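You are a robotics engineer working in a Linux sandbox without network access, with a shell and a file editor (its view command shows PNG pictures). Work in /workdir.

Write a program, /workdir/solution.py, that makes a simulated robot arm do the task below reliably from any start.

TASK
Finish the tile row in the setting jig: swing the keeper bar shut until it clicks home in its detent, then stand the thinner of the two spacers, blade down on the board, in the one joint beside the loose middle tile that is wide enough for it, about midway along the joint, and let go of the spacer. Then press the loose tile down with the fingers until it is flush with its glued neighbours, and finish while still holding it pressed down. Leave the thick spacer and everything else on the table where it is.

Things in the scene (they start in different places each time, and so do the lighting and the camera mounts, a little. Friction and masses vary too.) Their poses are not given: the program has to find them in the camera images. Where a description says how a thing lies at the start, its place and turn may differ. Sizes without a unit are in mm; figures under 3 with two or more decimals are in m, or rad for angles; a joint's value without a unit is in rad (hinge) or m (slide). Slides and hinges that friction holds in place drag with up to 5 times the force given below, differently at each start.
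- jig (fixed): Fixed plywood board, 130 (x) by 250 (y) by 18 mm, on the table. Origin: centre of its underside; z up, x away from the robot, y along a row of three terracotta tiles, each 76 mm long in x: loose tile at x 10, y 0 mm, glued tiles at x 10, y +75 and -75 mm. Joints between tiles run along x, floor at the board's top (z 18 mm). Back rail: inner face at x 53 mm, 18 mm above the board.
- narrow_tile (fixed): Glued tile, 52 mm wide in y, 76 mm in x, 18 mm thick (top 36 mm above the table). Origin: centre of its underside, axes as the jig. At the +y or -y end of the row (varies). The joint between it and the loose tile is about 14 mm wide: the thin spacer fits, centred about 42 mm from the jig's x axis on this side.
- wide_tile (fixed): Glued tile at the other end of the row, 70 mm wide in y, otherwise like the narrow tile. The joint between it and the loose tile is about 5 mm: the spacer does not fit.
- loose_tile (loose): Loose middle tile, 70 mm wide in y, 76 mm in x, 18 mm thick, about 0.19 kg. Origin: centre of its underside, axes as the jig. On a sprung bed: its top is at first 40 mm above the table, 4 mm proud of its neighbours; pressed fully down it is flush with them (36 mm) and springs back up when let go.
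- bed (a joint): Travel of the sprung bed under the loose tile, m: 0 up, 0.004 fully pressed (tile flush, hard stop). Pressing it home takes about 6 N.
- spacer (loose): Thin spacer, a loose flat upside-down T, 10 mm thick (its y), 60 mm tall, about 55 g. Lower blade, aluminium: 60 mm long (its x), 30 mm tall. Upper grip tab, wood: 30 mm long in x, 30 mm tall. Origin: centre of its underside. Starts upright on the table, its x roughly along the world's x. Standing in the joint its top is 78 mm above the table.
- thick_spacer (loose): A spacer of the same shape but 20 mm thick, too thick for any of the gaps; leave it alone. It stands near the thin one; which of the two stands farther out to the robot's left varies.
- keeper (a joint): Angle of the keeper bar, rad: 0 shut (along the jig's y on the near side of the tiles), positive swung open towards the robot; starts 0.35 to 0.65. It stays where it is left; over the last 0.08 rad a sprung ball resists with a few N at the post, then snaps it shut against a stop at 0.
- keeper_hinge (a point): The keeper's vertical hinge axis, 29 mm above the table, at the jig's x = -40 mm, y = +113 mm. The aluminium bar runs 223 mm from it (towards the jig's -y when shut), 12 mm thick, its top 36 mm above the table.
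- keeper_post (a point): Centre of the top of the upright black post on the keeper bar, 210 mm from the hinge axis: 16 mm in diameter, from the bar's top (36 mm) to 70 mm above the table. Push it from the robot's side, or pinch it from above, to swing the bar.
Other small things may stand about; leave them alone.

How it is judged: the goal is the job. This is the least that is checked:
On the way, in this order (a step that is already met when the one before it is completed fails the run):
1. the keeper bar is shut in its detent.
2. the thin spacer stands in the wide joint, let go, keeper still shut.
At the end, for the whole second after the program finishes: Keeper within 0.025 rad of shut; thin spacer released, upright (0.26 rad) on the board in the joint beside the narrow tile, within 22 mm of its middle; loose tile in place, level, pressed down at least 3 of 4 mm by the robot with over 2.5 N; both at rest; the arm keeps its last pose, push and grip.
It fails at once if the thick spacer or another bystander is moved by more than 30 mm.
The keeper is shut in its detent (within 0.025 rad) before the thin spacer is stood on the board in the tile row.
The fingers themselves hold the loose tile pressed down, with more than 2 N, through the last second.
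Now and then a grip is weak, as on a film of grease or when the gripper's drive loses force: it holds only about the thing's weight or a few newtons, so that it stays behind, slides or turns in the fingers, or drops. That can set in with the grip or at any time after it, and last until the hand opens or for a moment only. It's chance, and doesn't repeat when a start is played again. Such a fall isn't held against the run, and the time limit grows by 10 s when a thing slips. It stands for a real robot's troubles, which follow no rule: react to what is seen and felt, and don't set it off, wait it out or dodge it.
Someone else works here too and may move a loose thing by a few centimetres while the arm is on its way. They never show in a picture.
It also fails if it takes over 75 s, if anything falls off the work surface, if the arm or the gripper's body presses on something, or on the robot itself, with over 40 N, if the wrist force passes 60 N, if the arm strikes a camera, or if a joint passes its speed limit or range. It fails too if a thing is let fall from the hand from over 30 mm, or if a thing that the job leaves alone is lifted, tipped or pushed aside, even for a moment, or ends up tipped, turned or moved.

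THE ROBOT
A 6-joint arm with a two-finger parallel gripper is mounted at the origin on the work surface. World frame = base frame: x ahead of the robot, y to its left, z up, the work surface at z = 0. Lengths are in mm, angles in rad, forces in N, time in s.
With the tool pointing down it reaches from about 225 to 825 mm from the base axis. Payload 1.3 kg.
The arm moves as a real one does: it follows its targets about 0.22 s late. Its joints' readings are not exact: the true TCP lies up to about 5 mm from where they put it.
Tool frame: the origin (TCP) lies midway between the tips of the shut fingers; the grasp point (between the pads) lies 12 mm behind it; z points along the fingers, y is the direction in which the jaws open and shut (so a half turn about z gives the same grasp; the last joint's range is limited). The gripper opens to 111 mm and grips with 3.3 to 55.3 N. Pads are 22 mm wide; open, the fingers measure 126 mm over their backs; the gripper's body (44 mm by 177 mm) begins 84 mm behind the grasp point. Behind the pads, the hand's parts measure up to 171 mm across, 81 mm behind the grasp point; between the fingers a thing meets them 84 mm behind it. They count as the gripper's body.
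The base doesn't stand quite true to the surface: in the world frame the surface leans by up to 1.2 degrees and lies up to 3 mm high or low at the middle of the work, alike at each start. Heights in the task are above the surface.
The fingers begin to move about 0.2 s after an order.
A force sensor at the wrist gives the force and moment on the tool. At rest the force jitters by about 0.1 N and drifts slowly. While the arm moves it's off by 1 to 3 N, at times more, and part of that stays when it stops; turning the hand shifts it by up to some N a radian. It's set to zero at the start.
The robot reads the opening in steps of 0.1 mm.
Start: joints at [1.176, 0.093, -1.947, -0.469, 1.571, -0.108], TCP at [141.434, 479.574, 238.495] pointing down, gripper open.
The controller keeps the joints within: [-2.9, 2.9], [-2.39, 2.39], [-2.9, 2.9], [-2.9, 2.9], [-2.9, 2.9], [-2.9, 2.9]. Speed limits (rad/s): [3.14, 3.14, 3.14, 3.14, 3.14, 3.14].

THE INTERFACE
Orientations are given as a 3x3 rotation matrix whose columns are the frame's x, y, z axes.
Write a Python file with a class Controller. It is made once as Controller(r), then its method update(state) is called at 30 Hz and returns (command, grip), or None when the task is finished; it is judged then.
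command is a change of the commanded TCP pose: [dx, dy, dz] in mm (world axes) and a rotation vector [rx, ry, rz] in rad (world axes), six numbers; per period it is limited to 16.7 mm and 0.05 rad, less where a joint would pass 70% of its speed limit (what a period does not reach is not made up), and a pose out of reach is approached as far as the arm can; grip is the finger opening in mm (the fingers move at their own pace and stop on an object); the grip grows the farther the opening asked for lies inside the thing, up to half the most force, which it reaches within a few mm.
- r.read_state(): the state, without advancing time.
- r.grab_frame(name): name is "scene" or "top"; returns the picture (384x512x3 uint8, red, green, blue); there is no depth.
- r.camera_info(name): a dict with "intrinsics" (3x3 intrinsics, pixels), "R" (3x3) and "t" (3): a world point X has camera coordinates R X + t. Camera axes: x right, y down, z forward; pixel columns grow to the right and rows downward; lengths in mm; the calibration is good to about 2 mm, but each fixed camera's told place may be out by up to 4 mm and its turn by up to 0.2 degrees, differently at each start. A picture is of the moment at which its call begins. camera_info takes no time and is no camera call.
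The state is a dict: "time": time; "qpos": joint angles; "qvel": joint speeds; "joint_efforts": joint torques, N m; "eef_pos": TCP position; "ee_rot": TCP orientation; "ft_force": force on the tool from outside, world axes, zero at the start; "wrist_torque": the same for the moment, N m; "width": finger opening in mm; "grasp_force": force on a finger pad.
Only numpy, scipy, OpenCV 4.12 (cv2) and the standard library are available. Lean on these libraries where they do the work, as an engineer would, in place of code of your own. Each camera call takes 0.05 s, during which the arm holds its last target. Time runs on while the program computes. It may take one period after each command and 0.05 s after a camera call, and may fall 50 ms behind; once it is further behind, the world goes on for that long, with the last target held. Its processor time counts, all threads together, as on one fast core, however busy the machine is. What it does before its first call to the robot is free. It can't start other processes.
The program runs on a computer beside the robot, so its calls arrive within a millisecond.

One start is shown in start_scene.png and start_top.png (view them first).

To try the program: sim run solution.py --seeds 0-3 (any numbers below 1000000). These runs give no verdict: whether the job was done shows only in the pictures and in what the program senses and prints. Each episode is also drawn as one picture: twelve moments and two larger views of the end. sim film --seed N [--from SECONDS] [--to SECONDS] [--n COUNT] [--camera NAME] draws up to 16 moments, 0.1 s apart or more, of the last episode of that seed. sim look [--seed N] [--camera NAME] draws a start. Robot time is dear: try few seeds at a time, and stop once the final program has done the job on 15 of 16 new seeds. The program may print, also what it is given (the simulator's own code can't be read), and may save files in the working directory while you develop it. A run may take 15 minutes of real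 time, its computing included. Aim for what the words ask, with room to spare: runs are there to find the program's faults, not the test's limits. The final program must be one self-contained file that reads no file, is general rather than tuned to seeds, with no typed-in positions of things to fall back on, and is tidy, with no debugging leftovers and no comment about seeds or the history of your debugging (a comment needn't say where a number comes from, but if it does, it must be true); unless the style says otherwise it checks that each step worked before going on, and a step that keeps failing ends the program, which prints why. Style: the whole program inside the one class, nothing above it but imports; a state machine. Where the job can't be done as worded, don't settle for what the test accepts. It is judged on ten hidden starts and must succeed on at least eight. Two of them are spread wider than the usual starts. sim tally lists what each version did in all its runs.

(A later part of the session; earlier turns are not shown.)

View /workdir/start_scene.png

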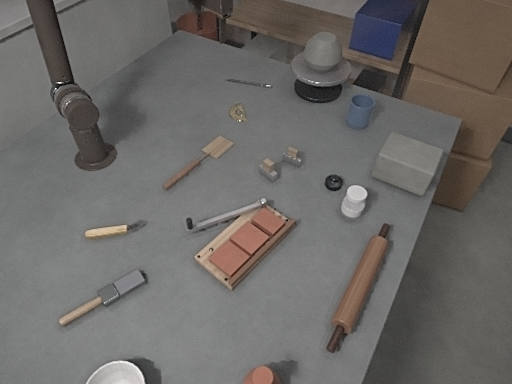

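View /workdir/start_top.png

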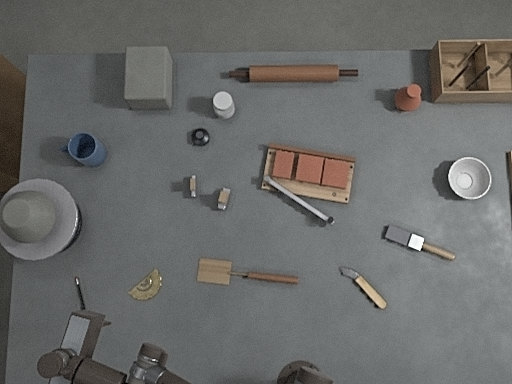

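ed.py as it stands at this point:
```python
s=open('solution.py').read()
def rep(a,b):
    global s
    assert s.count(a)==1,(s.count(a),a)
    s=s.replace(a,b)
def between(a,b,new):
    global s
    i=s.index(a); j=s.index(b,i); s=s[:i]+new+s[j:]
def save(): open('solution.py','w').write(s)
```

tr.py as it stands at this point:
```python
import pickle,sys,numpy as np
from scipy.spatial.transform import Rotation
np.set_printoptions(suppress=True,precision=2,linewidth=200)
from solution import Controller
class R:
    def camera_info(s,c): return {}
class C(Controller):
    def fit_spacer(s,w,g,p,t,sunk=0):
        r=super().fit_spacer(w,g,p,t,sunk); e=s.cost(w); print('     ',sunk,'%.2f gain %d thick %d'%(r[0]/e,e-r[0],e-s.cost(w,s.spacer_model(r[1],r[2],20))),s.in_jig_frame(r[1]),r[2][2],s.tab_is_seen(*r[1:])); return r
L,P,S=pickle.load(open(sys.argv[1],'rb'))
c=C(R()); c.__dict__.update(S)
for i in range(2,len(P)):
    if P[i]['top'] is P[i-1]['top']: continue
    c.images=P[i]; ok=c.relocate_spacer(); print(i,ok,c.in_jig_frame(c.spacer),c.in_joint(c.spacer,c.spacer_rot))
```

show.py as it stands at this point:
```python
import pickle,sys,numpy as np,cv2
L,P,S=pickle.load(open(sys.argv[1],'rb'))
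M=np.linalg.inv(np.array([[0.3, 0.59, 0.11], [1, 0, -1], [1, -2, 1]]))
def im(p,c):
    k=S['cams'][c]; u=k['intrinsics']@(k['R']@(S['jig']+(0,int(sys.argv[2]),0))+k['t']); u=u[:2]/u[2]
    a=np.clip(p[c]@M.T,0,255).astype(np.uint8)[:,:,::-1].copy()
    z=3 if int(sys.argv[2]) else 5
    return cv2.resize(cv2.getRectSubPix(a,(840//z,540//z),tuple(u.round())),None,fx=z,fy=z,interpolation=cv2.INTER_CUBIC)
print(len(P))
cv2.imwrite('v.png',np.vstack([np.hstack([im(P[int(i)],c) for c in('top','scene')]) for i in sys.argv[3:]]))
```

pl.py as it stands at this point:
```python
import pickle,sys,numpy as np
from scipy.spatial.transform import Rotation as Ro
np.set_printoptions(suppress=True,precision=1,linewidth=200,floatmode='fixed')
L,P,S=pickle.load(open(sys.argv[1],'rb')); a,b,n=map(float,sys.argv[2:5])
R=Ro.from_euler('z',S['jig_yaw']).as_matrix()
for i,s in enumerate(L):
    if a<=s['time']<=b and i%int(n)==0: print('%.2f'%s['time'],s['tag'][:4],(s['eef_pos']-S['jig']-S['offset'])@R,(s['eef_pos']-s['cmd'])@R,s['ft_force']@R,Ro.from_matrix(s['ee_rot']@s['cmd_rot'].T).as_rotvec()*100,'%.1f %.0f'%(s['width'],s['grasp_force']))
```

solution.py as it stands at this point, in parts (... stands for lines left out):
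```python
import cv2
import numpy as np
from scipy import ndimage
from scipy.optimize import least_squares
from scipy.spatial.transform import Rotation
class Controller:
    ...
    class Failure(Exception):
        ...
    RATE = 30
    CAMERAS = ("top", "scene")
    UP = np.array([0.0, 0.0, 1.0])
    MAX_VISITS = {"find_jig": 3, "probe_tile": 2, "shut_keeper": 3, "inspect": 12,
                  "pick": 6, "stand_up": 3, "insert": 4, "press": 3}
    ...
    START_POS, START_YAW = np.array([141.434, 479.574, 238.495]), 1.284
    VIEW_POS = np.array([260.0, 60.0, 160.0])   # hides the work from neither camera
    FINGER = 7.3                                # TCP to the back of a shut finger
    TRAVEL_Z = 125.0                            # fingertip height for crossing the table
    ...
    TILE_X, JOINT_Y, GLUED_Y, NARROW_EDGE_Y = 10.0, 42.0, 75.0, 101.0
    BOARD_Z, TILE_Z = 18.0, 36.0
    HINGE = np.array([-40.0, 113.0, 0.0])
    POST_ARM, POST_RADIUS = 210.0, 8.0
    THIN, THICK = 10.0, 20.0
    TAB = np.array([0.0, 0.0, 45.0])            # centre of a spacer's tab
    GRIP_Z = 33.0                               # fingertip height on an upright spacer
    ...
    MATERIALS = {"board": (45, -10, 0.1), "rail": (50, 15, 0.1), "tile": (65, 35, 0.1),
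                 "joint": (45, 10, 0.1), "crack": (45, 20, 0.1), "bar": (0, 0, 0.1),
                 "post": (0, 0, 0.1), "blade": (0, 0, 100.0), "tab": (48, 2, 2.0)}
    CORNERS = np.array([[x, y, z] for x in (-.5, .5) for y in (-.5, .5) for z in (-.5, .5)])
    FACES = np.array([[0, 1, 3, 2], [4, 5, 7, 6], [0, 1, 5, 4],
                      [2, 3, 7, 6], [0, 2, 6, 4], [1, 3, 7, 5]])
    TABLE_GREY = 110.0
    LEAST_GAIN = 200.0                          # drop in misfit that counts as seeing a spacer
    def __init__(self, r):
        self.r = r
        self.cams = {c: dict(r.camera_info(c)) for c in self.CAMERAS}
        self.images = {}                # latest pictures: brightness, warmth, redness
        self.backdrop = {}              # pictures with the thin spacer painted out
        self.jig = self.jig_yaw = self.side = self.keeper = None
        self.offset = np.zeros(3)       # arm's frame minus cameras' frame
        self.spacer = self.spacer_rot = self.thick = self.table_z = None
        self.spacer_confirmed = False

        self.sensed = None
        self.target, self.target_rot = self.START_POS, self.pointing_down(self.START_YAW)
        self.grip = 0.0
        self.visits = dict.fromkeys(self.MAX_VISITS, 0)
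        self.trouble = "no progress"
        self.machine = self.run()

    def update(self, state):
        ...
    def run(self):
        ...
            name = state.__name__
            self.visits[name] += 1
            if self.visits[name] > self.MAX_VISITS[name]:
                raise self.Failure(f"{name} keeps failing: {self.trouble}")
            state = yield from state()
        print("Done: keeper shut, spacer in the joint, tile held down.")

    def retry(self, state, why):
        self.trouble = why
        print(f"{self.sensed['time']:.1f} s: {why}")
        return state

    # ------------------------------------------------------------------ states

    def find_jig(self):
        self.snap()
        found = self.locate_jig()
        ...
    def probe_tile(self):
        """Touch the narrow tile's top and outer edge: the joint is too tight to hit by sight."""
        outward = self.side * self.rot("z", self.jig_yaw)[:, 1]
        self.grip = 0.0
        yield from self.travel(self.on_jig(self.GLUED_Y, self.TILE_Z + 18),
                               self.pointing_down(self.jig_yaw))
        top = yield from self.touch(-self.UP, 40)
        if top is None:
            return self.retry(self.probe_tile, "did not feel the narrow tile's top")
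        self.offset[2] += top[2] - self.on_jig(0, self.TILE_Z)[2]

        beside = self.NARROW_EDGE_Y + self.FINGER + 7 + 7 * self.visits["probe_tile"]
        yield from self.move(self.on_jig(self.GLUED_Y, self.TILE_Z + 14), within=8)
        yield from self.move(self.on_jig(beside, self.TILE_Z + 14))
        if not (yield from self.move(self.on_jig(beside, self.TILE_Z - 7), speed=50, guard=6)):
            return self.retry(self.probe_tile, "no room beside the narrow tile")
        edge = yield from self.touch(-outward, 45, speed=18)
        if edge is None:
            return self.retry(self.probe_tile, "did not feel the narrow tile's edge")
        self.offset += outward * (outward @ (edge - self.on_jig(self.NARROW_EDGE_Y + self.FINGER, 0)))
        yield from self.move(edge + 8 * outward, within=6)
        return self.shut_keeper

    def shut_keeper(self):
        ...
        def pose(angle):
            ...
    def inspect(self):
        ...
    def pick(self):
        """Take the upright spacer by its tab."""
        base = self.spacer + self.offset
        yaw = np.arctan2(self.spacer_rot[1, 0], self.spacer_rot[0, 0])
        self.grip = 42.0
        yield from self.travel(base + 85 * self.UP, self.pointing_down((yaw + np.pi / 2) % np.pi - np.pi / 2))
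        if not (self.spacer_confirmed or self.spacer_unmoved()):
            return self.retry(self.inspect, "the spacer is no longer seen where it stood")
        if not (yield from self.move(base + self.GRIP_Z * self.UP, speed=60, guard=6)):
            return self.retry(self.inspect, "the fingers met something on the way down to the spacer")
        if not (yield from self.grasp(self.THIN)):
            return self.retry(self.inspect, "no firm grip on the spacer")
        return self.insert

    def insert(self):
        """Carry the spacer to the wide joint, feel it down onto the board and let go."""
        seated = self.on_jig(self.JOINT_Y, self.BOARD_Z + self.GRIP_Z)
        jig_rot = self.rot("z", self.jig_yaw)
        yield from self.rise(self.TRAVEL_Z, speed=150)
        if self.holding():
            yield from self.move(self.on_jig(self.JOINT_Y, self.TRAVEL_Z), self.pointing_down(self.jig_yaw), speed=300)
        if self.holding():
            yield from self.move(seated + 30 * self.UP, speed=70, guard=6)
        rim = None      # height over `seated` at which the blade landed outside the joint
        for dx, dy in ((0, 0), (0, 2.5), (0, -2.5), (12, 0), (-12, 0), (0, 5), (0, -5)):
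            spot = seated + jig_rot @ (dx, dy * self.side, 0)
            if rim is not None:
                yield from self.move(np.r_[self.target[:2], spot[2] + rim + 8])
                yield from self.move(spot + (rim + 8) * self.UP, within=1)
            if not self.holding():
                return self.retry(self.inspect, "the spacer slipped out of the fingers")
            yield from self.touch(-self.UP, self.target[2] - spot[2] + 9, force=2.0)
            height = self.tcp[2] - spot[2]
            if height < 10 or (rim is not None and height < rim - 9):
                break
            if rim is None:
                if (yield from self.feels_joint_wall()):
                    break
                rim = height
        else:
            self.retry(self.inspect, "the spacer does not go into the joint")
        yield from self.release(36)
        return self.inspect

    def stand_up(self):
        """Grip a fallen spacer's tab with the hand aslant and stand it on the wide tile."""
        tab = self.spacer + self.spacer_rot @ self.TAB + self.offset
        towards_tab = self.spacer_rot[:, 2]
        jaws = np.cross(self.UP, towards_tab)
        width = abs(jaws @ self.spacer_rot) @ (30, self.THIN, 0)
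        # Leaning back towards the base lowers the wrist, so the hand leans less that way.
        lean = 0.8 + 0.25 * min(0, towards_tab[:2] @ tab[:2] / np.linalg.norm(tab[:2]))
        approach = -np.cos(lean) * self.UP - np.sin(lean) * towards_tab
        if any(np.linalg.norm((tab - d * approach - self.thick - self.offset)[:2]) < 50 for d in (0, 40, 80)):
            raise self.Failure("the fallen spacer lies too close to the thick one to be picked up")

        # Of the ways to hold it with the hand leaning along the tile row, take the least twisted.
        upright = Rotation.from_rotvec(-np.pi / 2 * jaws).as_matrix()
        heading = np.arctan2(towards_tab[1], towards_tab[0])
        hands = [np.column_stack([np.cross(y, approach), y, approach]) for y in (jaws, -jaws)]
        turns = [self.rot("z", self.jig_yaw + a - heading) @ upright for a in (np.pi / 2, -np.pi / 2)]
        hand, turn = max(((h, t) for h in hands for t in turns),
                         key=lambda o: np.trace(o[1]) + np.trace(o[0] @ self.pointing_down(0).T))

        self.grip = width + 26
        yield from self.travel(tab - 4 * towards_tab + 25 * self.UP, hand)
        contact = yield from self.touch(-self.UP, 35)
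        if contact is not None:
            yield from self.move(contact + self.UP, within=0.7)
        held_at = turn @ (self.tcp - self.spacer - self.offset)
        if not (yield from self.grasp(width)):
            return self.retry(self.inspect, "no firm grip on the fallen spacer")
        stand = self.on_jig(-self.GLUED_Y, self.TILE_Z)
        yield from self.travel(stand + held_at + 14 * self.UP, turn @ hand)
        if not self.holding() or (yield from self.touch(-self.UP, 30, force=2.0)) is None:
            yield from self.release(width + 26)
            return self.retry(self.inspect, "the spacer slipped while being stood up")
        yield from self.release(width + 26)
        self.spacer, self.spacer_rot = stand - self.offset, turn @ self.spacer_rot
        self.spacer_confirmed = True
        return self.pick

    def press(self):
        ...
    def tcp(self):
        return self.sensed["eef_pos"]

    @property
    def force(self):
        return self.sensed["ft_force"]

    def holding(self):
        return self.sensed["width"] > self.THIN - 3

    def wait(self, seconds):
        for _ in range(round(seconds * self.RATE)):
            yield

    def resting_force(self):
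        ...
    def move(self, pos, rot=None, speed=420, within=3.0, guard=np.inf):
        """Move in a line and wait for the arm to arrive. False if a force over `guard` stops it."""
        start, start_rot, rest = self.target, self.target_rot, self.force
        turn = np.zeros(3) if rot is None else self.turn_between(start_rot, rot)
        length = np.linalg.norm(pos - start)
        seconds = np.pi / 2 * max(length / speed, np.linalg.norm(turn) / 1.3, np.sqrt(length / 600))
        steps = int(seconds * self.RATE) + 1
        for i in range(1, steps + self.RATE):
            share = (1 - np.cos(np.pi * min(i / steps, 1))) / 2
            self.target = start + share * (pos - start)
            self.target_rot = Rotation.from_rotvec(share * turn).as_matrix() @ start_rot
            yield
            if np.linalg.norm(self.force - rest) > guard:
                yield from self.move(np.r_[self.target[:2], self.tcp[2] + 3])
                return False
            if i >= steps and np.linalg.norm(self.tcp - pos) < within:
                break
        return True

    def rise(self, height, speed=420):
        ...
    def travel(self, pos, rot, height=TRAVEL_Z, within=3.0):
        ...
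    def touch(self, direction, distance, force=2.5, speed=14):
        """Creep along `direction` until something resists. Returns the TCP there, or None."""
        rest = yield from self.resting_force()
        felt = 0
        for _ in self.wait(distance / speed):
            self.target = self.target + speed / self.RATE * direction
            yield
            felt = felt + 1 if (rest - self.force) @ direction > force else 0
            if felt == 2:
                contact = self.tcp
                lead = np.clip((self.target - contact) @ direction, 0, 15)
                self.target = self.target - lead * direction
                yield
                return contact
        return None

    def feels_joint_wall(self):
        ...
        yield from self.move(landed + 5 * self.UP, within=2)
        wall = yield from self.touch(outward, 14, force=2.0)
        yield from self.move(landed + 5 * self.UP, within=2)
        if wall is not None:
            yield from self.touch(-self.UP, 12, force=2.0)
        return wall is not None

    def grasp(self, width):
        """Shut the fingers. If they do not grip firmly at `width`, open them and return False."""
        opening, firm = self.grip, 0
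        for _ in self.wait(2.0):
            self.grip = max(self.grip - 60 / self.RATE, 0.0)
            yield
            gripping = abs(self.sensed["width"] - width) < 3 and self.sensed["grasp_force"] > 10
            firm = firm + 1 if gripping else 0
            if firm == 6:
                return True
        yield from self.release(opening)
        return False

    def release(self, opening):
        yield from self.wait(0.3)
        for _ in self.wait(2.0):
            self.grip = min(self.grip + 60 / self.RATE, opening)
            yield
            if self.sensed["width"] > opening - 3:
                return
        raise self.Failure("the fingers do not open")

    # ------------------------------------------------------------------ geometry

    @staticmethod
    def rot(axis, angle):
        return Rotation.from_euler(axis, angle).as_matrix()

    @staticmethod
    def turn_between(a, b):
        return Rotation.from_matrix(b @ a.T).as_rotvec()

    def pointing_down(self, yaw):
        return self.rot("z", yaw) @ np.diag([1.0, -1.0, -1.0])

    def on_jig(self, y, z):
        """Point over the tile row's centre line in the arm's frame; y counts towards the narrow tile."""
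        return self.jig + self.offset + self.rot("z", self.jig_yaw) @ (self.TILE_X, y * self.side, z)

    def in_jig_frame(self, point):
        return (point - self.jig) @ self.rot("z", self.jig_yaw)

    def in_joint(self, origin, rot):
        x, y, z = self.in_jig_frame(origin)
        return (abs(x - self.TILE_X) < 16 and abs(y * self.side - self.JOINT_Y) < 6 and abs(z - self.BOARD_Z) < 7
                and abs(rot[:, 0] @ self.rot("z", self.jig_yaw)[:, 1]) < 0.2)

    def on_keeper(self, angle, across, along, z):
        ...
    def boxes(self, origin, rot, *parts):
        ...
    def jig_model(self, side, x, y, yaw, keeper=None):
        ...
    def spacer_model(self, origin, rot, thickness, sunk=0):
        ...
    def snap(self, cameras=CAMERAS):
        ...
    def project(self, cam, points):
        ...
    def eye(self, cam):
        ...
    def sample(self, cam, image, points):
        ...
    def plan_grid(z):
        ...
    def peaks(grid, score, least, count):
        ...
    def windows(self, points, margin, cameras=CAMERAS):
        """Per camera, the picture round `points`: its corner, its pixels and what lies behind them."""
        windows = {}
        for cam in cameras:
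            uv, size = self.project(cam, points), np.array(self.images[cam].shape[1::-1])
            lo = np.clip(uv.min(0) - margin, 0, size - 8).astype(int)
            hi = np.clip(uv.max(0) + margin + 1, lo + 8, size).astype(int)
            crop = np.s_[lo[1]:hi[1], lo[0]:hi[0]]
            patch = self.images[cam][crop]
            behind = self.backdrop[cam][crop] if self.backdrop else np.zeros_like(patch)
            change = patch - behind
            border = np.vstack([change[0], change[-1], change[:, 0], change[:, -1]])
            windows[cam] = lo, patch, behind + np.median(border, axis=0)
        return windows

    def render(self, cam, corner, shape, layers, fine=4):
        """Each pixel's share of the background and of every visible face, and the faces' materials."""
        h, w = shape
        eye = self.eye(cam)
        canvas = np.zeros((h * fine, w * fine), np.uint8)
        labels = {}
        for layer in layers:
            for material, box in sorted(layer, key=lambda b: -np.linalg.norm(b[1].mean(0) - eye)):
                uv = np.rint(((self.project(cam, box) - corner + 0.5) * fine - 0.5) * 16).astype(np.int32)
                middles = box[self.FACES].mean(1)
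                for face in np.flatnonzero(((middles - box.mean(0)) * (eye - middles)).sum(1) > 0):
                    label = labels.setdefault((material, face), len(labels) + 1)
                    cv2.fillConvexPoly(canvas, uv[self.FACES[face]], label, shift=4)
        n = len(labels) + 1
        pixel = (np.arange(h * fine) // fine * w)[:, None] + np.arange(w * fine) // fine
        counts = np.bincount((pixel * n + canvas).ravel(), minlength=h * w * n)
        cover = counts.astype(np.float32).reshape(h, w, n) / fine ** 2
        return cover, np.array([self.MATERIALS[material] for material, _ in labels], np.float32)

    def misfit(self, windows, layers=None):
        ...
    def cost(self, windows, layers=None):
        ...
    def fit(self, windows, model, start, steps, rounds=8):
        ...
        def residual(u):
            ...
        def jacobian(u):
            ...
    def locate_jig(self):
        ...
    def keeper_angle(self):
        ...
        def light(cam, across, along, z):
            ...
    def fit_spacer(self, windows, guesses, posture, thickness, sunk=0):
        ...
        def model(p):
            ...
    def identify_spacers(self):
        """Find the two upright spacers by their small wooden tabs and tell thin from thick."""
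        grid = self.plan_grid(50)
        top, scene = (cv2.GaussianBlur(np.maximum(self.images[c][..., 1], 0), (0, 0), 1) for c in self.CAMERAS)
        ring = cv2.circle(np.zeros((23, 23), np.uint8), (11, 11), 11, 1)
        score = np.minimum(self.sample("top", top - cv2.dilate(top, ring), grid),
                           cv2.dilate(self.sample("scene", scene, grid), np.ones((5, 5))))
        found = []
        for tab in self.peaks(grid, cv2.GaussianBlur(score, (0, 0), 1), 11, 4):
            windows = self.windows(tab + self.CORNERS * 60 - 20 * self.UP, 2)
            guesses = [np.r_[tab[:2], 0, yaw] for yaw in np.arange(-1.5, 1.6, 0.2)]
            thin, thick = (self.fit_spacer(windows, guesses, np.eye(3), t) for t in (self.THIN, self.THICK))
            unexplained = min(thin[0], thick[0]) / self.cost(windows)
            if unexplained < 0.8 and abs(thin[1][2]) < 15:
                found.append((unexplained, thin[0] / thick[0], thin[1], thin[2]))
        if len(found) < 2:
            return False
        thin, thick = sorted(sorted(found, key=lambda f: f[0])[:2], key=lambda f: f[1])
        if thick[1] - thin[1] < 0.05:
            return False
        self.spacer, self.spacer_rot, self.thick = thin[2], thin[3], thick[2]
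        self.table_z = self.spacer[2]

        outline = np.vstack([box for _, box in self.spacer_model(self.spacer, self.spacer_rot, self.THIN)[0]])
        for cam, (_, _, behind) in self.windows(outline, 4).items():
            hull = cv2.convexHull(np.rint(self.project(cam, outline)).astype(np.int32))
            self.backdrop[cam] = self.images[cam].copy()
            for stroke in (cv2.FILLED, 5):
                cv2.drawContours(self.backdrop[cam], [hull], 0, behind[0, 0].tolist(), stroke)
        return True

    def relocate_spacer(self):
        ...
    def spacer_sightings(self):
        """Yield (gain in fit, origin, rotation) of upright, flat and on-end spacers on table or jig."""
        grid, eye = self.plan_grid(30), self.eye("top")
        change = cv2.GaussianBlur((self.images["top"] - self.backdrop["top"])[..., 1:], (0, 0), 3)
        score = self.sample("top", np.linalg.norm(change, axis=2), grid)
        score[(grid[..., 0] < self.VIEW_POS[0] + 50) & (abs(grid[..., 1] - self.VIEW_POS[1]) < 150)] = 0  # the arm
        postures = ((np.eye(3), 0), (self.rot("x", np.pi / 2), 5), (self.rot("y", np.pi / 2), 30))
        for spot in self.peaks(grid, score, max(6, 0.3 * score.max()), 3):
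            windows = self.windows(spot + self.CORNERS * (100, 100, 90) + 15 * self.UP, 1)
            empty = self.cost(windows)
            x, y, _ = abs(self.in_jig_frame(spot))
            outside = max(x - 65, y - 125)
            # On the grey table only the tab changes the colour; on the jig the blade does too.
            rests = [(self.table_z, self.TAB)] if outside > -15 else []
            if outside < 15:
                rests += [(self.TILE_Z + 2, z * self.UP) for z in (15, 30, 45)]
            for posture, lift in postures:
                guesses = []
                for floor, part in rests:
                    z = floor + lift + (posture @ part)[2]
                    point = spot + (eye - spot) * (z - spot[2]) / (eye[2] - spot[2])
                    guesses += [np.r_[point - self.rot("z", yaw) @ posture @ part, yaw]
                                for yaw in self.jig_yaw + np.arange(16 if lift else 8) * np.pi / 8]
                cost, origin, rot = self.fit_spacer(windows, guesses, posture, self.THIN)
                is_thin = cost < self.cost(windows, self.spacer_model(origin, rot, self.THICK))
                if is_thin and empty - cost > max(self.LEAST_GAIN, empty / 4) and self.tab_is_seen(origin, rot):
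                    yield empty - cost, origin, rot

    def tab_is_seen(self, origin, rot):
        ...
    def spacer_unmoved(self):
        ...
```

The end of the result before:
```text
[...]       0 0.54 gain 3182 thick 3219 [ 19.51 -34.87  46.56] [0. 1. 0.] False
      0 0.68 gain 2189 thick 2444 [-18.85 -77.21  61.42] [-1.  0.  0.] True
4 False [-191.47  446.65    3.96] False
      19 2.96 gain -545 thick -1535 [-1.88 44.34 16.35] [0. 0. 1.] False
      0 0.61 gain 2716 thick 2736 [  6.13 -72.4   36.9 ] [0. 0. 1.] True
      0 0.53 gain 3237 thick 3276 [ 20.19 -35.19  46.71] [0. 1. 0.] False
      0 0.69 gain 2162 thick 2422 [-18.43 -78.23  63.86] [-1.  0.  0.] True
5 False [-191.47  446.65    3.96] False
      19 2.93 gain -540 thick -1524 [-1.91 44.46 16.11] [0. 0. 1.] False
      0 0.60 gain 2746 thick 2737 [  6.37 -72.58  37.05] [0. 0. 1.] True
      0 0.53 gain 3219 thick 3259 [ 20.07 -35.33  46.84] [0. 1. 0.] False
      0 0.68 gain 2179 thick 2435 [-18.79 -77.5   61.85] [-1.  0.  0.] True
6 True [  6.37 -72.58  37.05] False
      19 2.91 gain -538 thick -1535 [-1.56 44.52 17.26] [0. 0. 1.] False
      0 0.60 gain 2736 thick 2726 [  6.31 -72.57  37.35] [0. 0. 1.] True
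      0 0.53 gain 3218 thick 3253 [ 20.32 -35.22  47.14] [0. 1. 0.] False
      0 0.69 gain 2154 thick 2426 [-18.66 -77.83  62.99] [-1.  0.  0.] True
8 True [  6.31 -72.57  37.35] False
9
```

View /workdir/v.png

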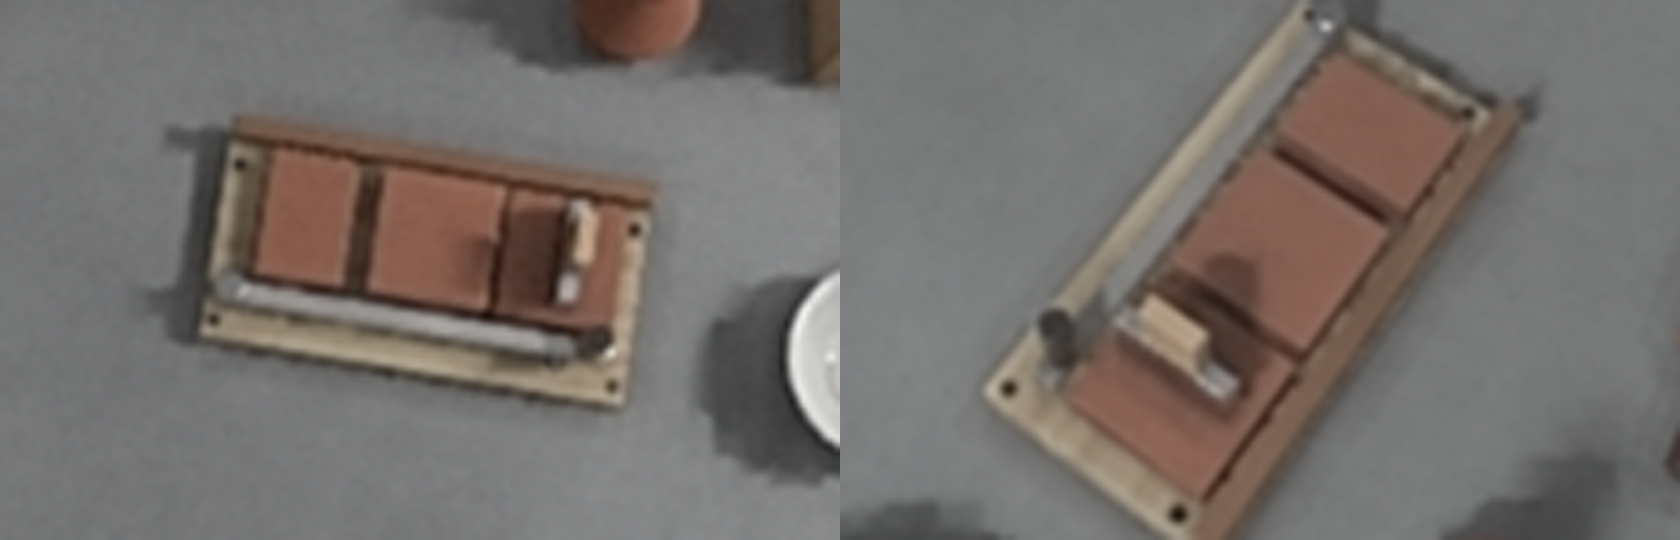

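```bash
cd /workdir; python3 - <<'E'
from ed import *
between("    def grasp(","    # ------------------------------------------------------------------ geometry",'''    def grasp(self, width):
        """Shut the fingers on something `width` wide, gripping anew if the grip feels weak."""
        opening = self.grip
        for _ in range(3):
            while self.grip > max(width - 12, 0):
                self.grip = max(self.grip - 60 / self.RATE, 0.0)
                yield
            yield from self.wait(0.35)
            if abs(self.sensed["width"] - width) > 2.5:
                break
            if self.sensed["grasp_force"] > 15:
                self.carrying = True
                return True
            self.report("the grip is weak")
            yield from self.release(width + 14)
        yield from self.release(opening)
        return False

    def release(self, opening):
        self.grip, self.carrying = opening, False
        for _ in self.wait(2.0):
            yield
            if self.sensed["width"] > opening - 3:
                return
        raise self.Failure("the fingers do not open")

''')
rep('''    def retry(self, state, why):
        self.trouble = why
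        print(f"{self.sensed['time']:.1f} s: {why}")
        return state
''','''    def report(self, trouble):
        self.trouble = trouble
        print(f"{self.sensed['time']:.1f} s: {trouble}")

    def retry(self, state, trouble):
        self.report(trouble)
        self.carrying = False
        return state
''')
rep("        self.grip = 0.0\n        self.visits","        self.grip, self.carrying = 0.0, False\n        self.visits")
rep('''    def holding(self):
        return self.sensed["width"] > self.THIN - 3
''','''    def lost_spacer(self):
        return self.carrying and self.sensed["width"] < self.THIN / 2
''')
rep('''False if a force over `guard` stops it."""''','''

        Returns False if a force over `guard`, or losing the spacer, cuts the move short.
        """''')
rep("arrive. \n","arrive.\n")
rep('''            if np.linalg.norm(self.force - rest) > guard:
                yield from self.move(np.r_[self.target[:2], self.tcp[2] + 3])
                return False
''','''            if self.lost_spacer():
                return False
            if np.linalg.norm(self.force - rest) > guard:
                yield from self.halt((pos - start) / length)
                yield from self.move(self.target - 5 * (pos - start) / length)
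                return False
''')
rep('''                lead = np.clip((self.target - contact) @ direction, 0, 15)
                self.target = self.target - lead * direction
                yield
''','''                yield from self.halt(direction)
''')
rep('''    def rise(''','''    def halt(self, direction):
        """Take back the lead that the target has over the arm."""
        self.target = self.target - np.clip((self.target - self.tcp) @ direction, 0, 13) * direction
        yield

    def rise(''')
rep('''        if self.holding():
            yield from self.move(self.on_jig(self.JOINT_Y, self.TRAVEL_Z), self.pointing_down(self.jig_yaw), speed=300)
        if self.holding():
            yield from self.move(seated + 30 * self.UP, speed=70, guard=6)
''','''        yield from self.move(self.on_jig(self.JOINT_Y, self.TRAVEL_Z), self.pointing_down(self.jig_yaw), speed=300)
        yield from self.move(seated + 33 * self.UP, speed=45, guard=5, within=2)
''')
rep('''            if not self.holding():
                return self.retry(self.inspect, "the spacer slipped out''','''            if self.lost_spacer():
                return self.retry(self.inspect, "the spacer slipped out''')
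rep('''            self.retry(self.inspect, "the spacer does not go''','''            self.report("the spacer does not go''')
rep("speed=60, guard=6","speed=45, guard=5")
rep("speed=50, guard=6","speed=35, guard=5")
between("        # Leaning back towards","        # Of the ways",'''        approach = -np.cos(self.LEAN) * self.UP - np.sin(self.LEAN) * towards_tab
        fingers = [tab + s * (width / 2 + 17) * jaws - d * approach for s in (-1, 1) for d in (0, 25, 50)]
        origin, rot = self.thick
        beyond = np.maximum(abs((fingers - origin - self.offset) @ rot)[:, :2] - (30, self.THICK / 2), 0)
        if np.linalg.norm(beyond, axis=1).min() < 11:
            raise self.Failure("the fallen spacer lies too close to the thick one to be picked up")

''')
rep("thin[0] / thick[0], thin[1], thin[2]))","thin[0] / thick[0], thin[1:], thick[1:]))")
rep("self.spacer, self.spacer_rot, self.thick = thin[2], thin[3], thick[2]","(self.spacer, self.spacer_rot), self.thick = thin[2], thick[3]")
rep("    GRIP_Z =","    LEAN = 0.55                                 # the hand's tilt when it takes a fallen spacer\n    GRIP_Z =")
rep('''        contact = yield from self.touch(-self.UP, 35)
        if contact is not None:
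            yield from self.move(contact + self.UP, within=0.7)
''','''        yield from self.touch(-self.UP, 34, force=2.0)
        self.target = self.target + self.UP
''')
rep("tab - 4 * towards_tab + 25 * self.UP","tab - 4 * towards_tab + 18 * self.UP")
rep("if not self.holding() or (yield","if self.lost_spacer() or (yield")
rep('''                is_thin = cost < self.cost(windows, self.spacer_model(origin, rot, self.THICK))
                if is_thin and empty''','''                if (not lift and np.linalg.norm(origin - self.thick[0]) < 60
                        and self.cost(windows, self.spacer_model(origin, rot, self.THICK)) < cost):
                    continue
                if empty''')
rep('''            behind = self.backdrop[cam][crop] if self.backdrop else np.zeros_like(patch)
''','''            behind = self.shaded(self.backdrop[cam][crop], patch) if self.backdrop else np.zeros_like(patch)
''')
rep('''    def render(''','''    @staticmethod
    def shaded(backdrop, patch):
        """Darken the coloured parts of a backdrop where a shadow may have fallen on them."""
        shade = np.clip(patch[..., 0] / np.maximum(backdrop[..., 0], 1), 0.45, 1)
        shade[backdrop[..., 1] < 25] = 1
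        soft = cv2.GaussianBlur(shade, (0, 0), 1.4)
        return backdrop * np.dstack([shade, soft, soft])

    def render(''')
rep('''        if not (self.spacer_confirmed or self.spacer_unmoved()):''','''        hidden = self.spacer[2] > self.table_z + 20     # on the jig the hand blocks the view
        if not (self.spacer_confirmed or hidden or self.spacer_unmoved()):''')
rep("        self.spacer_confirmed = True\n","")
save()
E
python3 tr.py logs/6_* | head -10; for i in 2 3 4 5; do python3 tr.py logs/${i}_* | grep -v '^      0.*False'; done; sim tally | tail -3
python3 -c "
import pickle,numpy as np
for f,t,p in (('3_608',20.5,(-171,398,0)),('2_666',2.1,(-108,195,0))):
  L,P,S=pickle.load(open('logs/%s.pkl'%f,'rb')); s=min(L,key=lambda s:abs(s['time']-t)); c,n=np.cos(S['jig_yaw']),np.sin(S['jig_yaw']); print(s['eef_pos']-S['jig']-np.array([[c,-n,0],[n,c,0],[0,0,1]])@p)"
```

```text
      19 8.41 gain -554 thick -1540 [-2.03 44.71 15.37] [0. 0. 1.] False
      0 0.80 gain 389 thick 453 [-209.71  397.96   -2.06] [0. 0. 1.] False
      0 0.33 gain 1305 thick 1231 [-191.48  446.81    3.78] [0. 1. 0.] True
      0 0.65 gain 669 thick 863 [-208.15  445.06   22.84] [-1.  0.  0.] True
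3 True [-191.48  446.81    3.78] False
      19 7.74 gain -562 thick -1552 [-1.45 44.1  17.13] [0. 0. 1.] False
      0 0.45 gain 1306 thick 315 [  6.05 -74.38  43.73] [0. 0. 1.] True
      0 1.13 gain -301 thick -493 [ -0.87 -45.87  36.98] [0. 1. 0.] False
      0 0.65 gain 840 thick 173 [-35.03 -66.7   77.5 ] [-1.  0.  0.] True
4 True [  6.05 -74.38  43.73] False
      19 0.29 gain 1125 thick -101 [ 13.01 -41.23  20.91] [0. 0. 1.] True
      0 1.18 gain -304 thick -427 [  4.96 -14.34  37.43] [0. 0. 1.] True
      0 1.21 gain -358 thick -677 [ 13.78 -50.11  49.31] [0. 1. 0.] True
      0 1.21 gain -357 thick -597 [ 40.23 -47.17  60.92] [-1.  0.  0.] True
3 True [ 13.01 -41.23  20.91] True
      19 3.00 gain -617 thick -1934 [  5.22 -39.4   21.3 ] [0. 0. 1.] False
      0 0.44 gain 1018 thick 773 [-154.08  391.85   -4.  ] [0. 0. 1.] True
      0 0.55 gain 816 thick 600 [-196.38  408.32   39.32] [-1.  0.  0.] True
3 True [-154.08  391.85   -4.  ] False
      19 0.36 gain 1107 thick -274 [ 14.74 -41.3   20.53] [0. 0. 1.] True
      0 1.13 gain -253 thick -636 [ 11.21 -20.74  33.34] [0. 0. 1.] True
      0 1.39 gain -761 thick -1057 [ 13.27 -51.36  43.75] [0. 1. 0.] True
      0 1.17 gain -331 thick -675 [ 39.95 -48.97  57.8 ] [-1.  0.  0.] True
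5 True [ 14.74 -41.3   20.53] True
      19 0.32 gain 1002 thick -95 [12.06 43.06 20.23] [0. 0. 1.] True
      0 1.28 gain -431 thick -673 [12.1  31.85 49.25] [0. 1. 0.] True
      0 1.10 gain -149 thick -378 [-18.3   68.79  61.03] [-1.  0.  0.] True
3 True [12.06 43.06 20.23] True
      19 9.67 gain -631 thick -1865 [  1.65 -41.29  20.35] [0. 0. 1.] False
      0 0.39 gain 1131 thick 1048 [-134.65  362.66    4.38] [0. 1. 0.] True
      0 0.63 gain 677 thick 944 [-152.52  357.68   21.52] [-1.  0.  0.] True
3 True [-134.65  362.66    4.38] False
      19 10.02 gain -619 thick -1802 [  2.06 -41.24  18.12] [0. 0. 1.] False
      0 0.42 gain 1151 thick 1070 [-135.86  363.32    4.23] [0. 1. 0.] True
      0 0.66 gain 680 thick 966 [-151.8   359.33   19.79] [-1.  0.  0.] True
4 True [-135.86  363.32    4.23] False
      19 0.34 gain 1052 thick -250 [  6.45 -41.73  20.72] [0. 0. 1.] True
      0 0.88 gain 208 thick -7 [-34.62 -15.79  68.9 ] [-1.  0.  0.] True
5 True [  6.45 -41.73  20.72] True
version 4, dev.py: 3 runs, on seeds 2-3,7; peak wrist force 22 N, highest fall 0 mm, largest shift of a thing to be left alone 0 mm
version 5, drop.py: 2 runs, on seeds 6,10; peak wrist force 20 N, highest fall 57 mm, largest shift of a thing to be left alone 5 mm
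The program as it stands hasn't run.
[-83.85466728 -93.85757528 138.60922859]
[-206.57799185  109.10882467  199.72130354]
```

```bash
cd /workdir; python3 - <<'E'
from ed import *
rep("abs(z - self.BOARD_Z) < 7","abs(z - self.BOARD_Z) < 9")
rep("        self.spacer, self.spacer_rot = stand -","        yield from self.rise(self.TRAVEL_Z)\n        self.spacer, self.spacer_rot = stand -")
save()
E
(cat solution.py devtail.py droptail.py; echo FRAC=0.85) > drop.py; sim run drop.py --seeds 6; (cat solution.py devtail.py droptail.py; echo FRAC=0.25) > drop.py; sim run drop.py --seeds 8; (cat solution.py devtail.py droptail.py; echo FRAC=0.97) > drop.py; sim run drop.py --seeds 19; sim tally | tail -4
```

```text
seed 6: ran (31.7 s, 0.97 s of it while the program computed)
  peaks (forces smoothed over 0.04 s; joint_speed as a share of its limit): {'wrist_N': 22.24, 'joint_speed': 0.54}
  printed:
    0.0 > find_jig 
    0.7 > probe_tile 
       touch [ 11.71 -75.75  39.3 ] w 0.4 gf 17
       touch [   8.9  -110.47   26.27] w 0.4 gf 2
    10.4 > shut_keeper 
    17.0 > inspect 
    19.9 > pick ('keeper -0.000', 'sp', array([-181.95,  532.6 ,   -1.38]), array([0., 0., 0.]))
    25.6 > insert 
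    28.4 s: the spacer slipped out of the fingers
    28.4 > inspect 
    29.9 s: the spacer has fallen over
    Stopped: the fallen spacer lies too close to the thick one to be picked up
    29.9 > stand_up ('keeper -0.000', 'sp', array([-130.55,  360.35,    6.44]), array([0.  , 0.  , 1.57]))
    jig [ 577.67 -100.86    0.  ] -0.048 -1 offset [-2.79 -2.04  3.3 ] end [-320.    147.53  158.08] [ 1.35 -2.24  0.34]
seed 6 drawn, picture: /workdir/pics/film_23_6.png
1 run
seed 8: ran (72.02 s, 1.78 s of it while the program computed)
  peaks (forces smoothed over 0.04 s; joint_speed as a share of its limit): {'wrist_N': 25.32, 'joint_speed': 0.49}; upsets: ['spacer was moved 16 mm at 21.7 s']
  printed:
    0.0 > find_jig 
    0.7 > probe_tile 
       touch [ 11.74 -75.34  38.47] w 0.4 gf 14
       touch [   9.1  -107.15   27.95] w 0.4 gf 2
    10.7 > shut_keeper 
    17.2 > inspect 
    20.3 > pick ('keeper -0.015', 'sp', array([-172.73,  444.47,   -3.74]), array([0.11, 0.  , 0.  ]))
    23.0 s: the spacer is no longer seen where it stood
    23.0 > inspect 
    25.4 > pick ('keeper -0.010', 'sp', array([-162.59,  456.34,   -4.44]), array([0.08, 0.  , 0.  ]))
    31.2 > insert 
    35.0 s: the spacer slipped out of the fingers
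    35.0 > inspect 
    37.0 s: the spacer has fallen over
    37.0 > stand_up ('keeper -0.000', 'sp', array([-16.73,   0.58,  47.66]), array([-0.05,  0.  ,  1.57]))
       touch [-18.54 -40.55  40.77] w 56.0 gf 2
       touch [11.35 67.6  74.08] w 29.8 gf 28
    49.9 > pick ('keeper -0.000', 'sp', array([10., 75., 36.]), array([-0.,  0., -0.]))
    55.3 > insert 
       touch [ 11.19 -42.47  52.48] w 9.8 gf 28
    61.7 > inspect 
    64.3 > press ('keeper -0.010', 'sp', array([ -1.79, -42.13,  21.96]), array([-0.01,  0.  ,  0.  ]))
    Done: keeper shut, spacer in the joint, tile held down.
    jig [645.25 -25.53   0.  ] 0.115 -1 offset [-1.38  1.    2.47] end [14.2  -0.85 35.03] [-10.2    4.49  16.84]
seed 8 drawn, picture: /workdir/pics/film_24_8.png
1 run
seed 19: ran (74.4 s, 1.57 s of it while the program computed)
  peaks (forces smoothed over 0.04 s; joint_speed as a share of its limit): {'wrist_N': 21.92, 'joint_speed': 0.55}
  printed:
    0.0 > find_jig 
    0.8 > probe_tile 
       touch [11.76 75.24 38.05] w 0.4 gf 14
       touch [  9.35 100.66  29.05] w 0.4 gf 3
    11.8 > shut_keeper 
    17.4 > inspect 
    20.2 > pick ('keeper -0.010', 'sp', array([-133.77,  243.12,   -0.75]), array([-0.8,  0. ,  0. ]))
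    25.7 > insert 
    27.9 s: the spacer slipped out of the fingers
    27.9 > inspect 
    29.9 s: the spacer has fallen over
    29.9 > stand_up ('keeper -0.010', 'sp', array([-68.1 , 176.56,  40.74]), array([0.06, 0.  , 1.57]))
       touch None w 56.0 gf 0
       touch [ 10.64 -88.57  83.33] w 29.9 gf 27
    42.4 > pick ('keeper -0.010', 'sp', array([ 10., -75.,  36.]), array([ 0.,  0., -0.]))
    48.4 s: no firm grip on the spacer
    48.4 > inspect 
    51.1 s: the spacer has fallen over
    51.1 > stand_up ('keeper -0.010', 'sp', array([   9.93, -198.08,    8.38]), array([2.87, 0.  , 1.57]))
       touch [  21.38 -158.74    8.21] w 56.0 gf 2
       touch [ 11.27 -74.65  78.84] w 29.5 gf 28
    63.4 > pick ('keeper -0.010', 'sp', array([ 10., -75.,  36.]), array([3.14, 0.  , 0.  ]))
    68.9 s: the grip is weak
    69.9 > insert 
    jig [ 641.54 -131.65    0.  ] -0.172 1 offset [-10.37  -5.95   2.05] end [ 9.99 42.07 84.69] [ 0.22 -0.59 -0.84]
seed 19 drawn, picture: /workdir/pics/film_25_19.png
1 run
version 6, drop.py: 1 runs, on seeds 6; peak wrist force 22 N, highest fall 56 mm, largest shift of a thing to be left alone 0 mm
version 7, drop.py: 1 runs, on seeds 8; peak wrist force 25 N, highest fall 40 mm, largest shift of a thing to be left alone 0 mm
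version 8, drop.py: 1 runs, on seeds 19; peak wrist force 22 N, highest fall 75 mm, largest shift of a thing to be left alone 0 mm
The program as it stands hasn't run.
```

```bash
cd /workdir; ls logs; python3 tr.py logs/9_* | head -8; python3 show.py logs/7_* 250 3; cp v.png a.png; python3 show.py logs/9_* 150 3; python3 -c "
import cv2,numpy as np
cv2.imwrite('v.png',np.vstack([cv2.imread('a.png'),cv2.imread('v.png')]))"; python3 pl.py logs/9_* 33 43 9;  python3 pl.py logs/9_* 26 28.6 3
```

View /workdir/v.png

```text
1_571.pkl
2_666.pkl
3_608.pkl
4_609.pkl
5_577.pkl
6_669.pkl
7_577.pkl
8_645.pkl
9_641.pkl
exp.pkl
      19 7.81 gain -736 thick -1908 [ 5.33 43.07 17.39] [0. 0. 1.] False
      0 0.72 gain 569 thick 605 [-65.75 131.28   6.41] [0. 0. 1.] False
      0 0.53 gain 954 thick 959 [-68.1  176.56  40.74] [0. 1. 0.] True
      0 0.60 gain 812 thick 886 [-45.09 172.09  31.58] [-1.  0.  0.] True
3 True [-68.1  176.56  40.74] False
      19 9.65 gain -730 thick -1915 [ 5.47 42.99 17.01] [0. 0. 1.] False
      0 0.76 gain 1034 thick 1000 [  18.74 -150.96  -13.2 ] [0. 0. 1.] True
      0 0.30 gain 2999 thick 2876 [   9.93 -198.08    8.38] [0. 1. 0.] True
4
5
33.00 stan [-62.3 132.3  78.2] [ 3.1 -3.3 19.5] [ 0.2  1.3 -1.4] [-0.2 -0.2 -0.5] 56.0 0
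33.30 stan [-64.2 134.4  60.8] [ 1.3 -1.3  2.1] [-0.3 -0.0 -0.4] [-0.1 -0.2 -0.2] 56.0 0
33.60 stan [-65.1 135.7  59.2] [0.3 0.0 1.8] [0.1 0.1 0.4] [-0.0 -0.1  0.0] 56.0 0
33.90 stan [-65.4 135.7  56.0] [0.0 0.1 2.9] [-0.0  0.0  0.1] [-0.0 -0.0  0.0] 56.0 0
34.20 stan [-65.5 135.7  51.8] [-0.0  0.1  2.9] [-0.1  0.1  0.1] [-0.0  0.0  0.0] 56.0 0
34.50 stan [-65.5 135.8  47.7] [-0.0  0.1  2.9] [0.1 0.2 0.3] [-0.0  0.0  0.0] 56.0 0
34.80 stan [-65.5 135.8  43.5] [-0.0  0.1  2.9] [ 0.0 -0.2  0.2] [-0.0  0.0  0.0] 56.0 0
35.10 stan [-65.5 135.8  39.3] [-0.0  0.1  2.9] [-0.2 -0.5  0.4] [-0.0  0.0  0.0] 56.0 0
35.40 stan [-65.5 135.8  35.1] [-0.0  0.1  2.9] [0.1 0.1 0.4] [-0.0  0.0  0.0] 56.0 0
35.70 stan [-65.5 135.8  30.9] [-0.0  0.1  2.9] [0.0 0.0 0.0] [-0.0  0.0  0.0] 56.0 0
36.00 stan [-65.5 135.8  26.7] [-0.0  0.1  1.0] [0.4 0.1 0.1] [ 0.0 -0.0  0.0] 56.0 0
36.30 stan [-65.5 135.8  25.7] [-0.0  0.1  0.1] [0.0 0.3 0.2] [ 0.0 -0.0  0.0] 48.0 0
36.60 stan [-65.5 135.9  25.8] [-0.0  0.2  0.1] [-0.2  0.3  0.4] [ 0.0 -0.0  0.0] 30.4 25
36.90 stan [-65.5 135.9  25.7] [-0.0  0.2  0.1] [-0.1  0.2  0.2] [ 0.0 -0.0  0.0] 29.9 27
37.20 stan [-68.9 135.9  28.1] [ -3.5   0.2 -39.5] [ 0.3  0.7 -1.7] [0.2 1.4 0.0] 29.9 27
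37.50 stan [-69.3 136.1  81.0] [ -3.8   0.5 -41.5] [ 0.4  1.0 -0.1] [0.3 1.3 0.0] 29.9 27
37.80 stan [-68.0 136.0 116.7] [-2.8  1.0 -8.3] [-0.6 -0.3 -0.4] [0.7 0.8 0.0] 29.9 27
38.10 stan [-64.2 128.9 123.2] [-5.5 13.2 -1.8] [-0.5  0.7 -0.3] [10.0 -1.1  0.2] 29.9 27
38.40 stan [-55.8 102.8 122.9] [-11.1  28.5  -2.1] [ 0.4 -0.6 -1.0] [20.6 -2.4  0.5] 29.9 27
38.70 stan [-40.1  57.8 128.3] [-13.4  37.1   3.3] [-1.0  0.3 -1.9] [26.4 -4.0  0.8] 29.9 27
39.00 stan [-22.3   6.9 126.8] [-13.5  39.0   1.8] [-0.2 -0.2 -1.3] [27.4 -4.1  0.7] 29.9 27
39.30 stan [ -5.6 -42.6 125.7] [-10.0  28.9   0.7] [ 0.3 -0.7 -1.1] [21.1 -3.2  0.4] 29.9 27
39.60 stan [  5.4 -75.4 125.2] [-4.6 12.5  0.2] [-0.6 -0.5 -2.1] [10.0 -1.7 -0.0] 29.9 27
39.90 stan [ 10.1 -86.2 123.6] [ 0.1  1.9 20.1] [ 0.4 -0.5 -0.8] [ 1.7 -0.8 -0.1] 29.9 27
40.20 stan [ 11.7 -87.8  97.6] [1.7 0.3 6.8] [-0.4 -0.6 -2.2] [ 0.4 -0.4 -0.1] 29.9 27
40.50 stan [ 10.7 -88.2  91.9] [ 0.7 -0.1  1.0] [ 0.3  0.1 -1.4] [ 0.1 -0.2 -0.0] 29.9 27
40.80 stan [ 10.2 -88.2  90.3] [ 0.2 -0.1  2.7] [ 0.1  0.2 -1.4] [ 0.0 -0.1 -0.0] 29.9 27
41.10 stan [ 10.0 -88.3  86.2] [-0.0 -0.2  2.9] [-0.3 -0.1 -1.3] [ 0.0 -0.0 -0.0] 29.9 27
41.40 stan [ 10.5 -88.7  83.7] [ 0.4 -0.6  4.6] [0.1 0.1 0.5] [-0.5 -0.1  0.0] 29.9 27
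41.70 stan [ 10.9 -87.0  82.2] [ 0.9  1.1 -1.1] [-0.1  0.5  1.7] [-0.4 -0.2  0.3] 29.9 27
42.00 stan [  9.0 -87.1  78.6] [-1.0  1.0 -7.1] [ 0.1  0.3 -1.2] [ 0.4  0.4 -0.1] 55.6 0
42.30 stan [  8.6 -87.9  95.6] [ -1.4   0.2 -27.0] [-0.4  0.4 -0.2] [ 0.1  0.6 -0.0] 56.0 0
42.60 pick [  9.3 -87.7 121.9] [-0.7  0.2 -3.1] [-0.1  0.1 -0.9] [-0.9  1.5  2.0] 56.0 0
42.90 pick [  9.8 -86.4 123.8] [-0.3  0.3 -1.2] [ 0.1 -0.2 -0.8] [-4.3  6.4  9.8] 42.2 0
26.07 inse [-137.7  242.0   36.1] [ -4.0  -1.1 -28.2] [-0.1 -0.7 -1.8] [-0.2  1.4  0.0] 9.8 28
26.17 inse [-137.8  242.0   46.7] [ -4.1  -1.1 -31.9] [ 0.1 -0.7 -2.3] [-0.2  1.3  0.0] 9.8 28
26.27 inse [-136.6  242.3   60.3] [ -2.8  -0.9 -32.7] [ 0.5 -1.3 -0.9] [-0.1  0.9  0.0] 9.8 28
26.37 inse [-136.5  242.3   73.7] [ -2.8  -0.8 -32.1] [-0.1 -1.0 -1.9] [-0.1  0.8  0.0] 9.8 28
26.47 inse [-136.3  242.5   87.4] [ -2.6  -0.7 -28.8] [ 1.0 -1.3 -1.5] [-0.1  0.8  0.0] 9.8 28
26.57 inse [-136.2  242.5   99.7] [ -2.4  -0.7 -23.0] [ 0.7 -1.7 -0.1] [-0.1  0.7  0.0] 9.8 28
26.67 inse [-136.0  242.5  109.8] [ -2.3  -0.6 -15.2] [ 0.6 -1.0 -0.3] [-0.1  0.7  0.0] 9.8 28
26.77 inse [-135.2  242.8  117.5] [-2.3  1.0 -7.5] [ 1.0 -0.3 -0.4] [-0.0  0.4 -0.5] 9.8 28
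26.87 inse [-134.6  243.0  121.4] [-6.6  7.9 -3.6] [ 0.2 -0.9 -0.8] [-0.0  0.3 -3.0] 9.8 28
26.97 inse [-133.5  242.8  123.0] [-14.1  19.9  -2.0] [ 0.2 -1.0 -1.0] [ 0.2  0.3 -6.1] 9.8 28
27.07 inse [-130.4  241.6  125.0] [-23.1  35.5   0.0] [ 0.7 -0.5 -1.1] [ 1.1  0.2 -9.2] 9.8 28
27.17 inse [-120.7  229.0  128.7] [-28.0  43.4   3.7] [-0.7 -0.8  0.5] [  0.8  -0.5 -12.9] 9.8 28
27.27 inse [-108.7  213.6  130.1] [-32.5  50.9   5.1] [ 0.3 -1.0 -0.8] [  0.8  -0.8 -15.7] 9.8 28
27.37 inse [-94.6 195.1 130.3] [-35.6  56.6   5.3] [-0.9  0.8  0.4] [  1.0  -0.8 -17.5] 11.2 0
27.47 inse [-77.9 173.2 131.0] [-36.0  58.6   6.0] [ 1.1 -0.3 -0.3] [  0.9  -0.9 -18.2] 12.8 0
27.57 inse [-60.9 149.8 131.0] [-35.0  57.6   6.0] [ 2.4 -0.2 -0.4] [  0.8  -1.0 -17.6] 13.0 0
27.67 inse [-43.9 125.0 131.1] [-31.8  52.1   6.1] [ 0.8 -1.5 -1.0] [  0.1  -1.0 -15.7] 13.0 0
27.77 inse [-27.9 100.5 131.2] [-26.8  42.9   6.2] [ 0.5 -1.6  0.2] [ -0.1  -1.0 -13.5] 11.2 0
27.87 inse [-14.2  77.5 131.2] [-18.4  27.5   6.2] [ 0.4 -2.3 -0.9] [-0.3 -0.9 -9.5] 1.9 0
27.97 insp [ -4.2  64.0 131.2] [-8.5 14.0  6.2] [ 2.5 -0.4 -0.5] [-0.3 -0.9 -3.8] 0.4 0
28.07 insp [  0.9  56.1 131.1] [-1.6  5.7  5.9] [ 0.6 -0.6  0.1] [-0.3 -0.9 -0.9] 0.4 0
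28.17 insp [  2.5  53.0 130.3] [9.4 0.8 4.4] [ 1.1 -1.0 -0.2] [-0.3 -0.8 -0.4] 0.4 0
28.27 insp [  1.8  52.4 129.8] [25.7 -3.3  2.5] [ 1.2 -0.7  0.9] [-0.3 -0.8 -0.8] 0.4 0
28.37 insp [ -9.7  53.0 123.7] [38.2 -7.5 -5.6] [ 1.1 -1.5 -1.3] [ 0.1  0.6 -1.6] 0.4 0
28.47 insp [-25.3  54.0 124.7] [ 52.6 -12.5  -7.0] [ 1.2 -1.3  0.6] [ 0.0  0.6 -2.5] 0.4 0
28.57 insp [-47.7  58.2 127.2] [ 64.9 -15.3  -7.4] [ 1.4 -1.2 -0.0] [ 0.0  0.5 -3.1] 0.4 0
```

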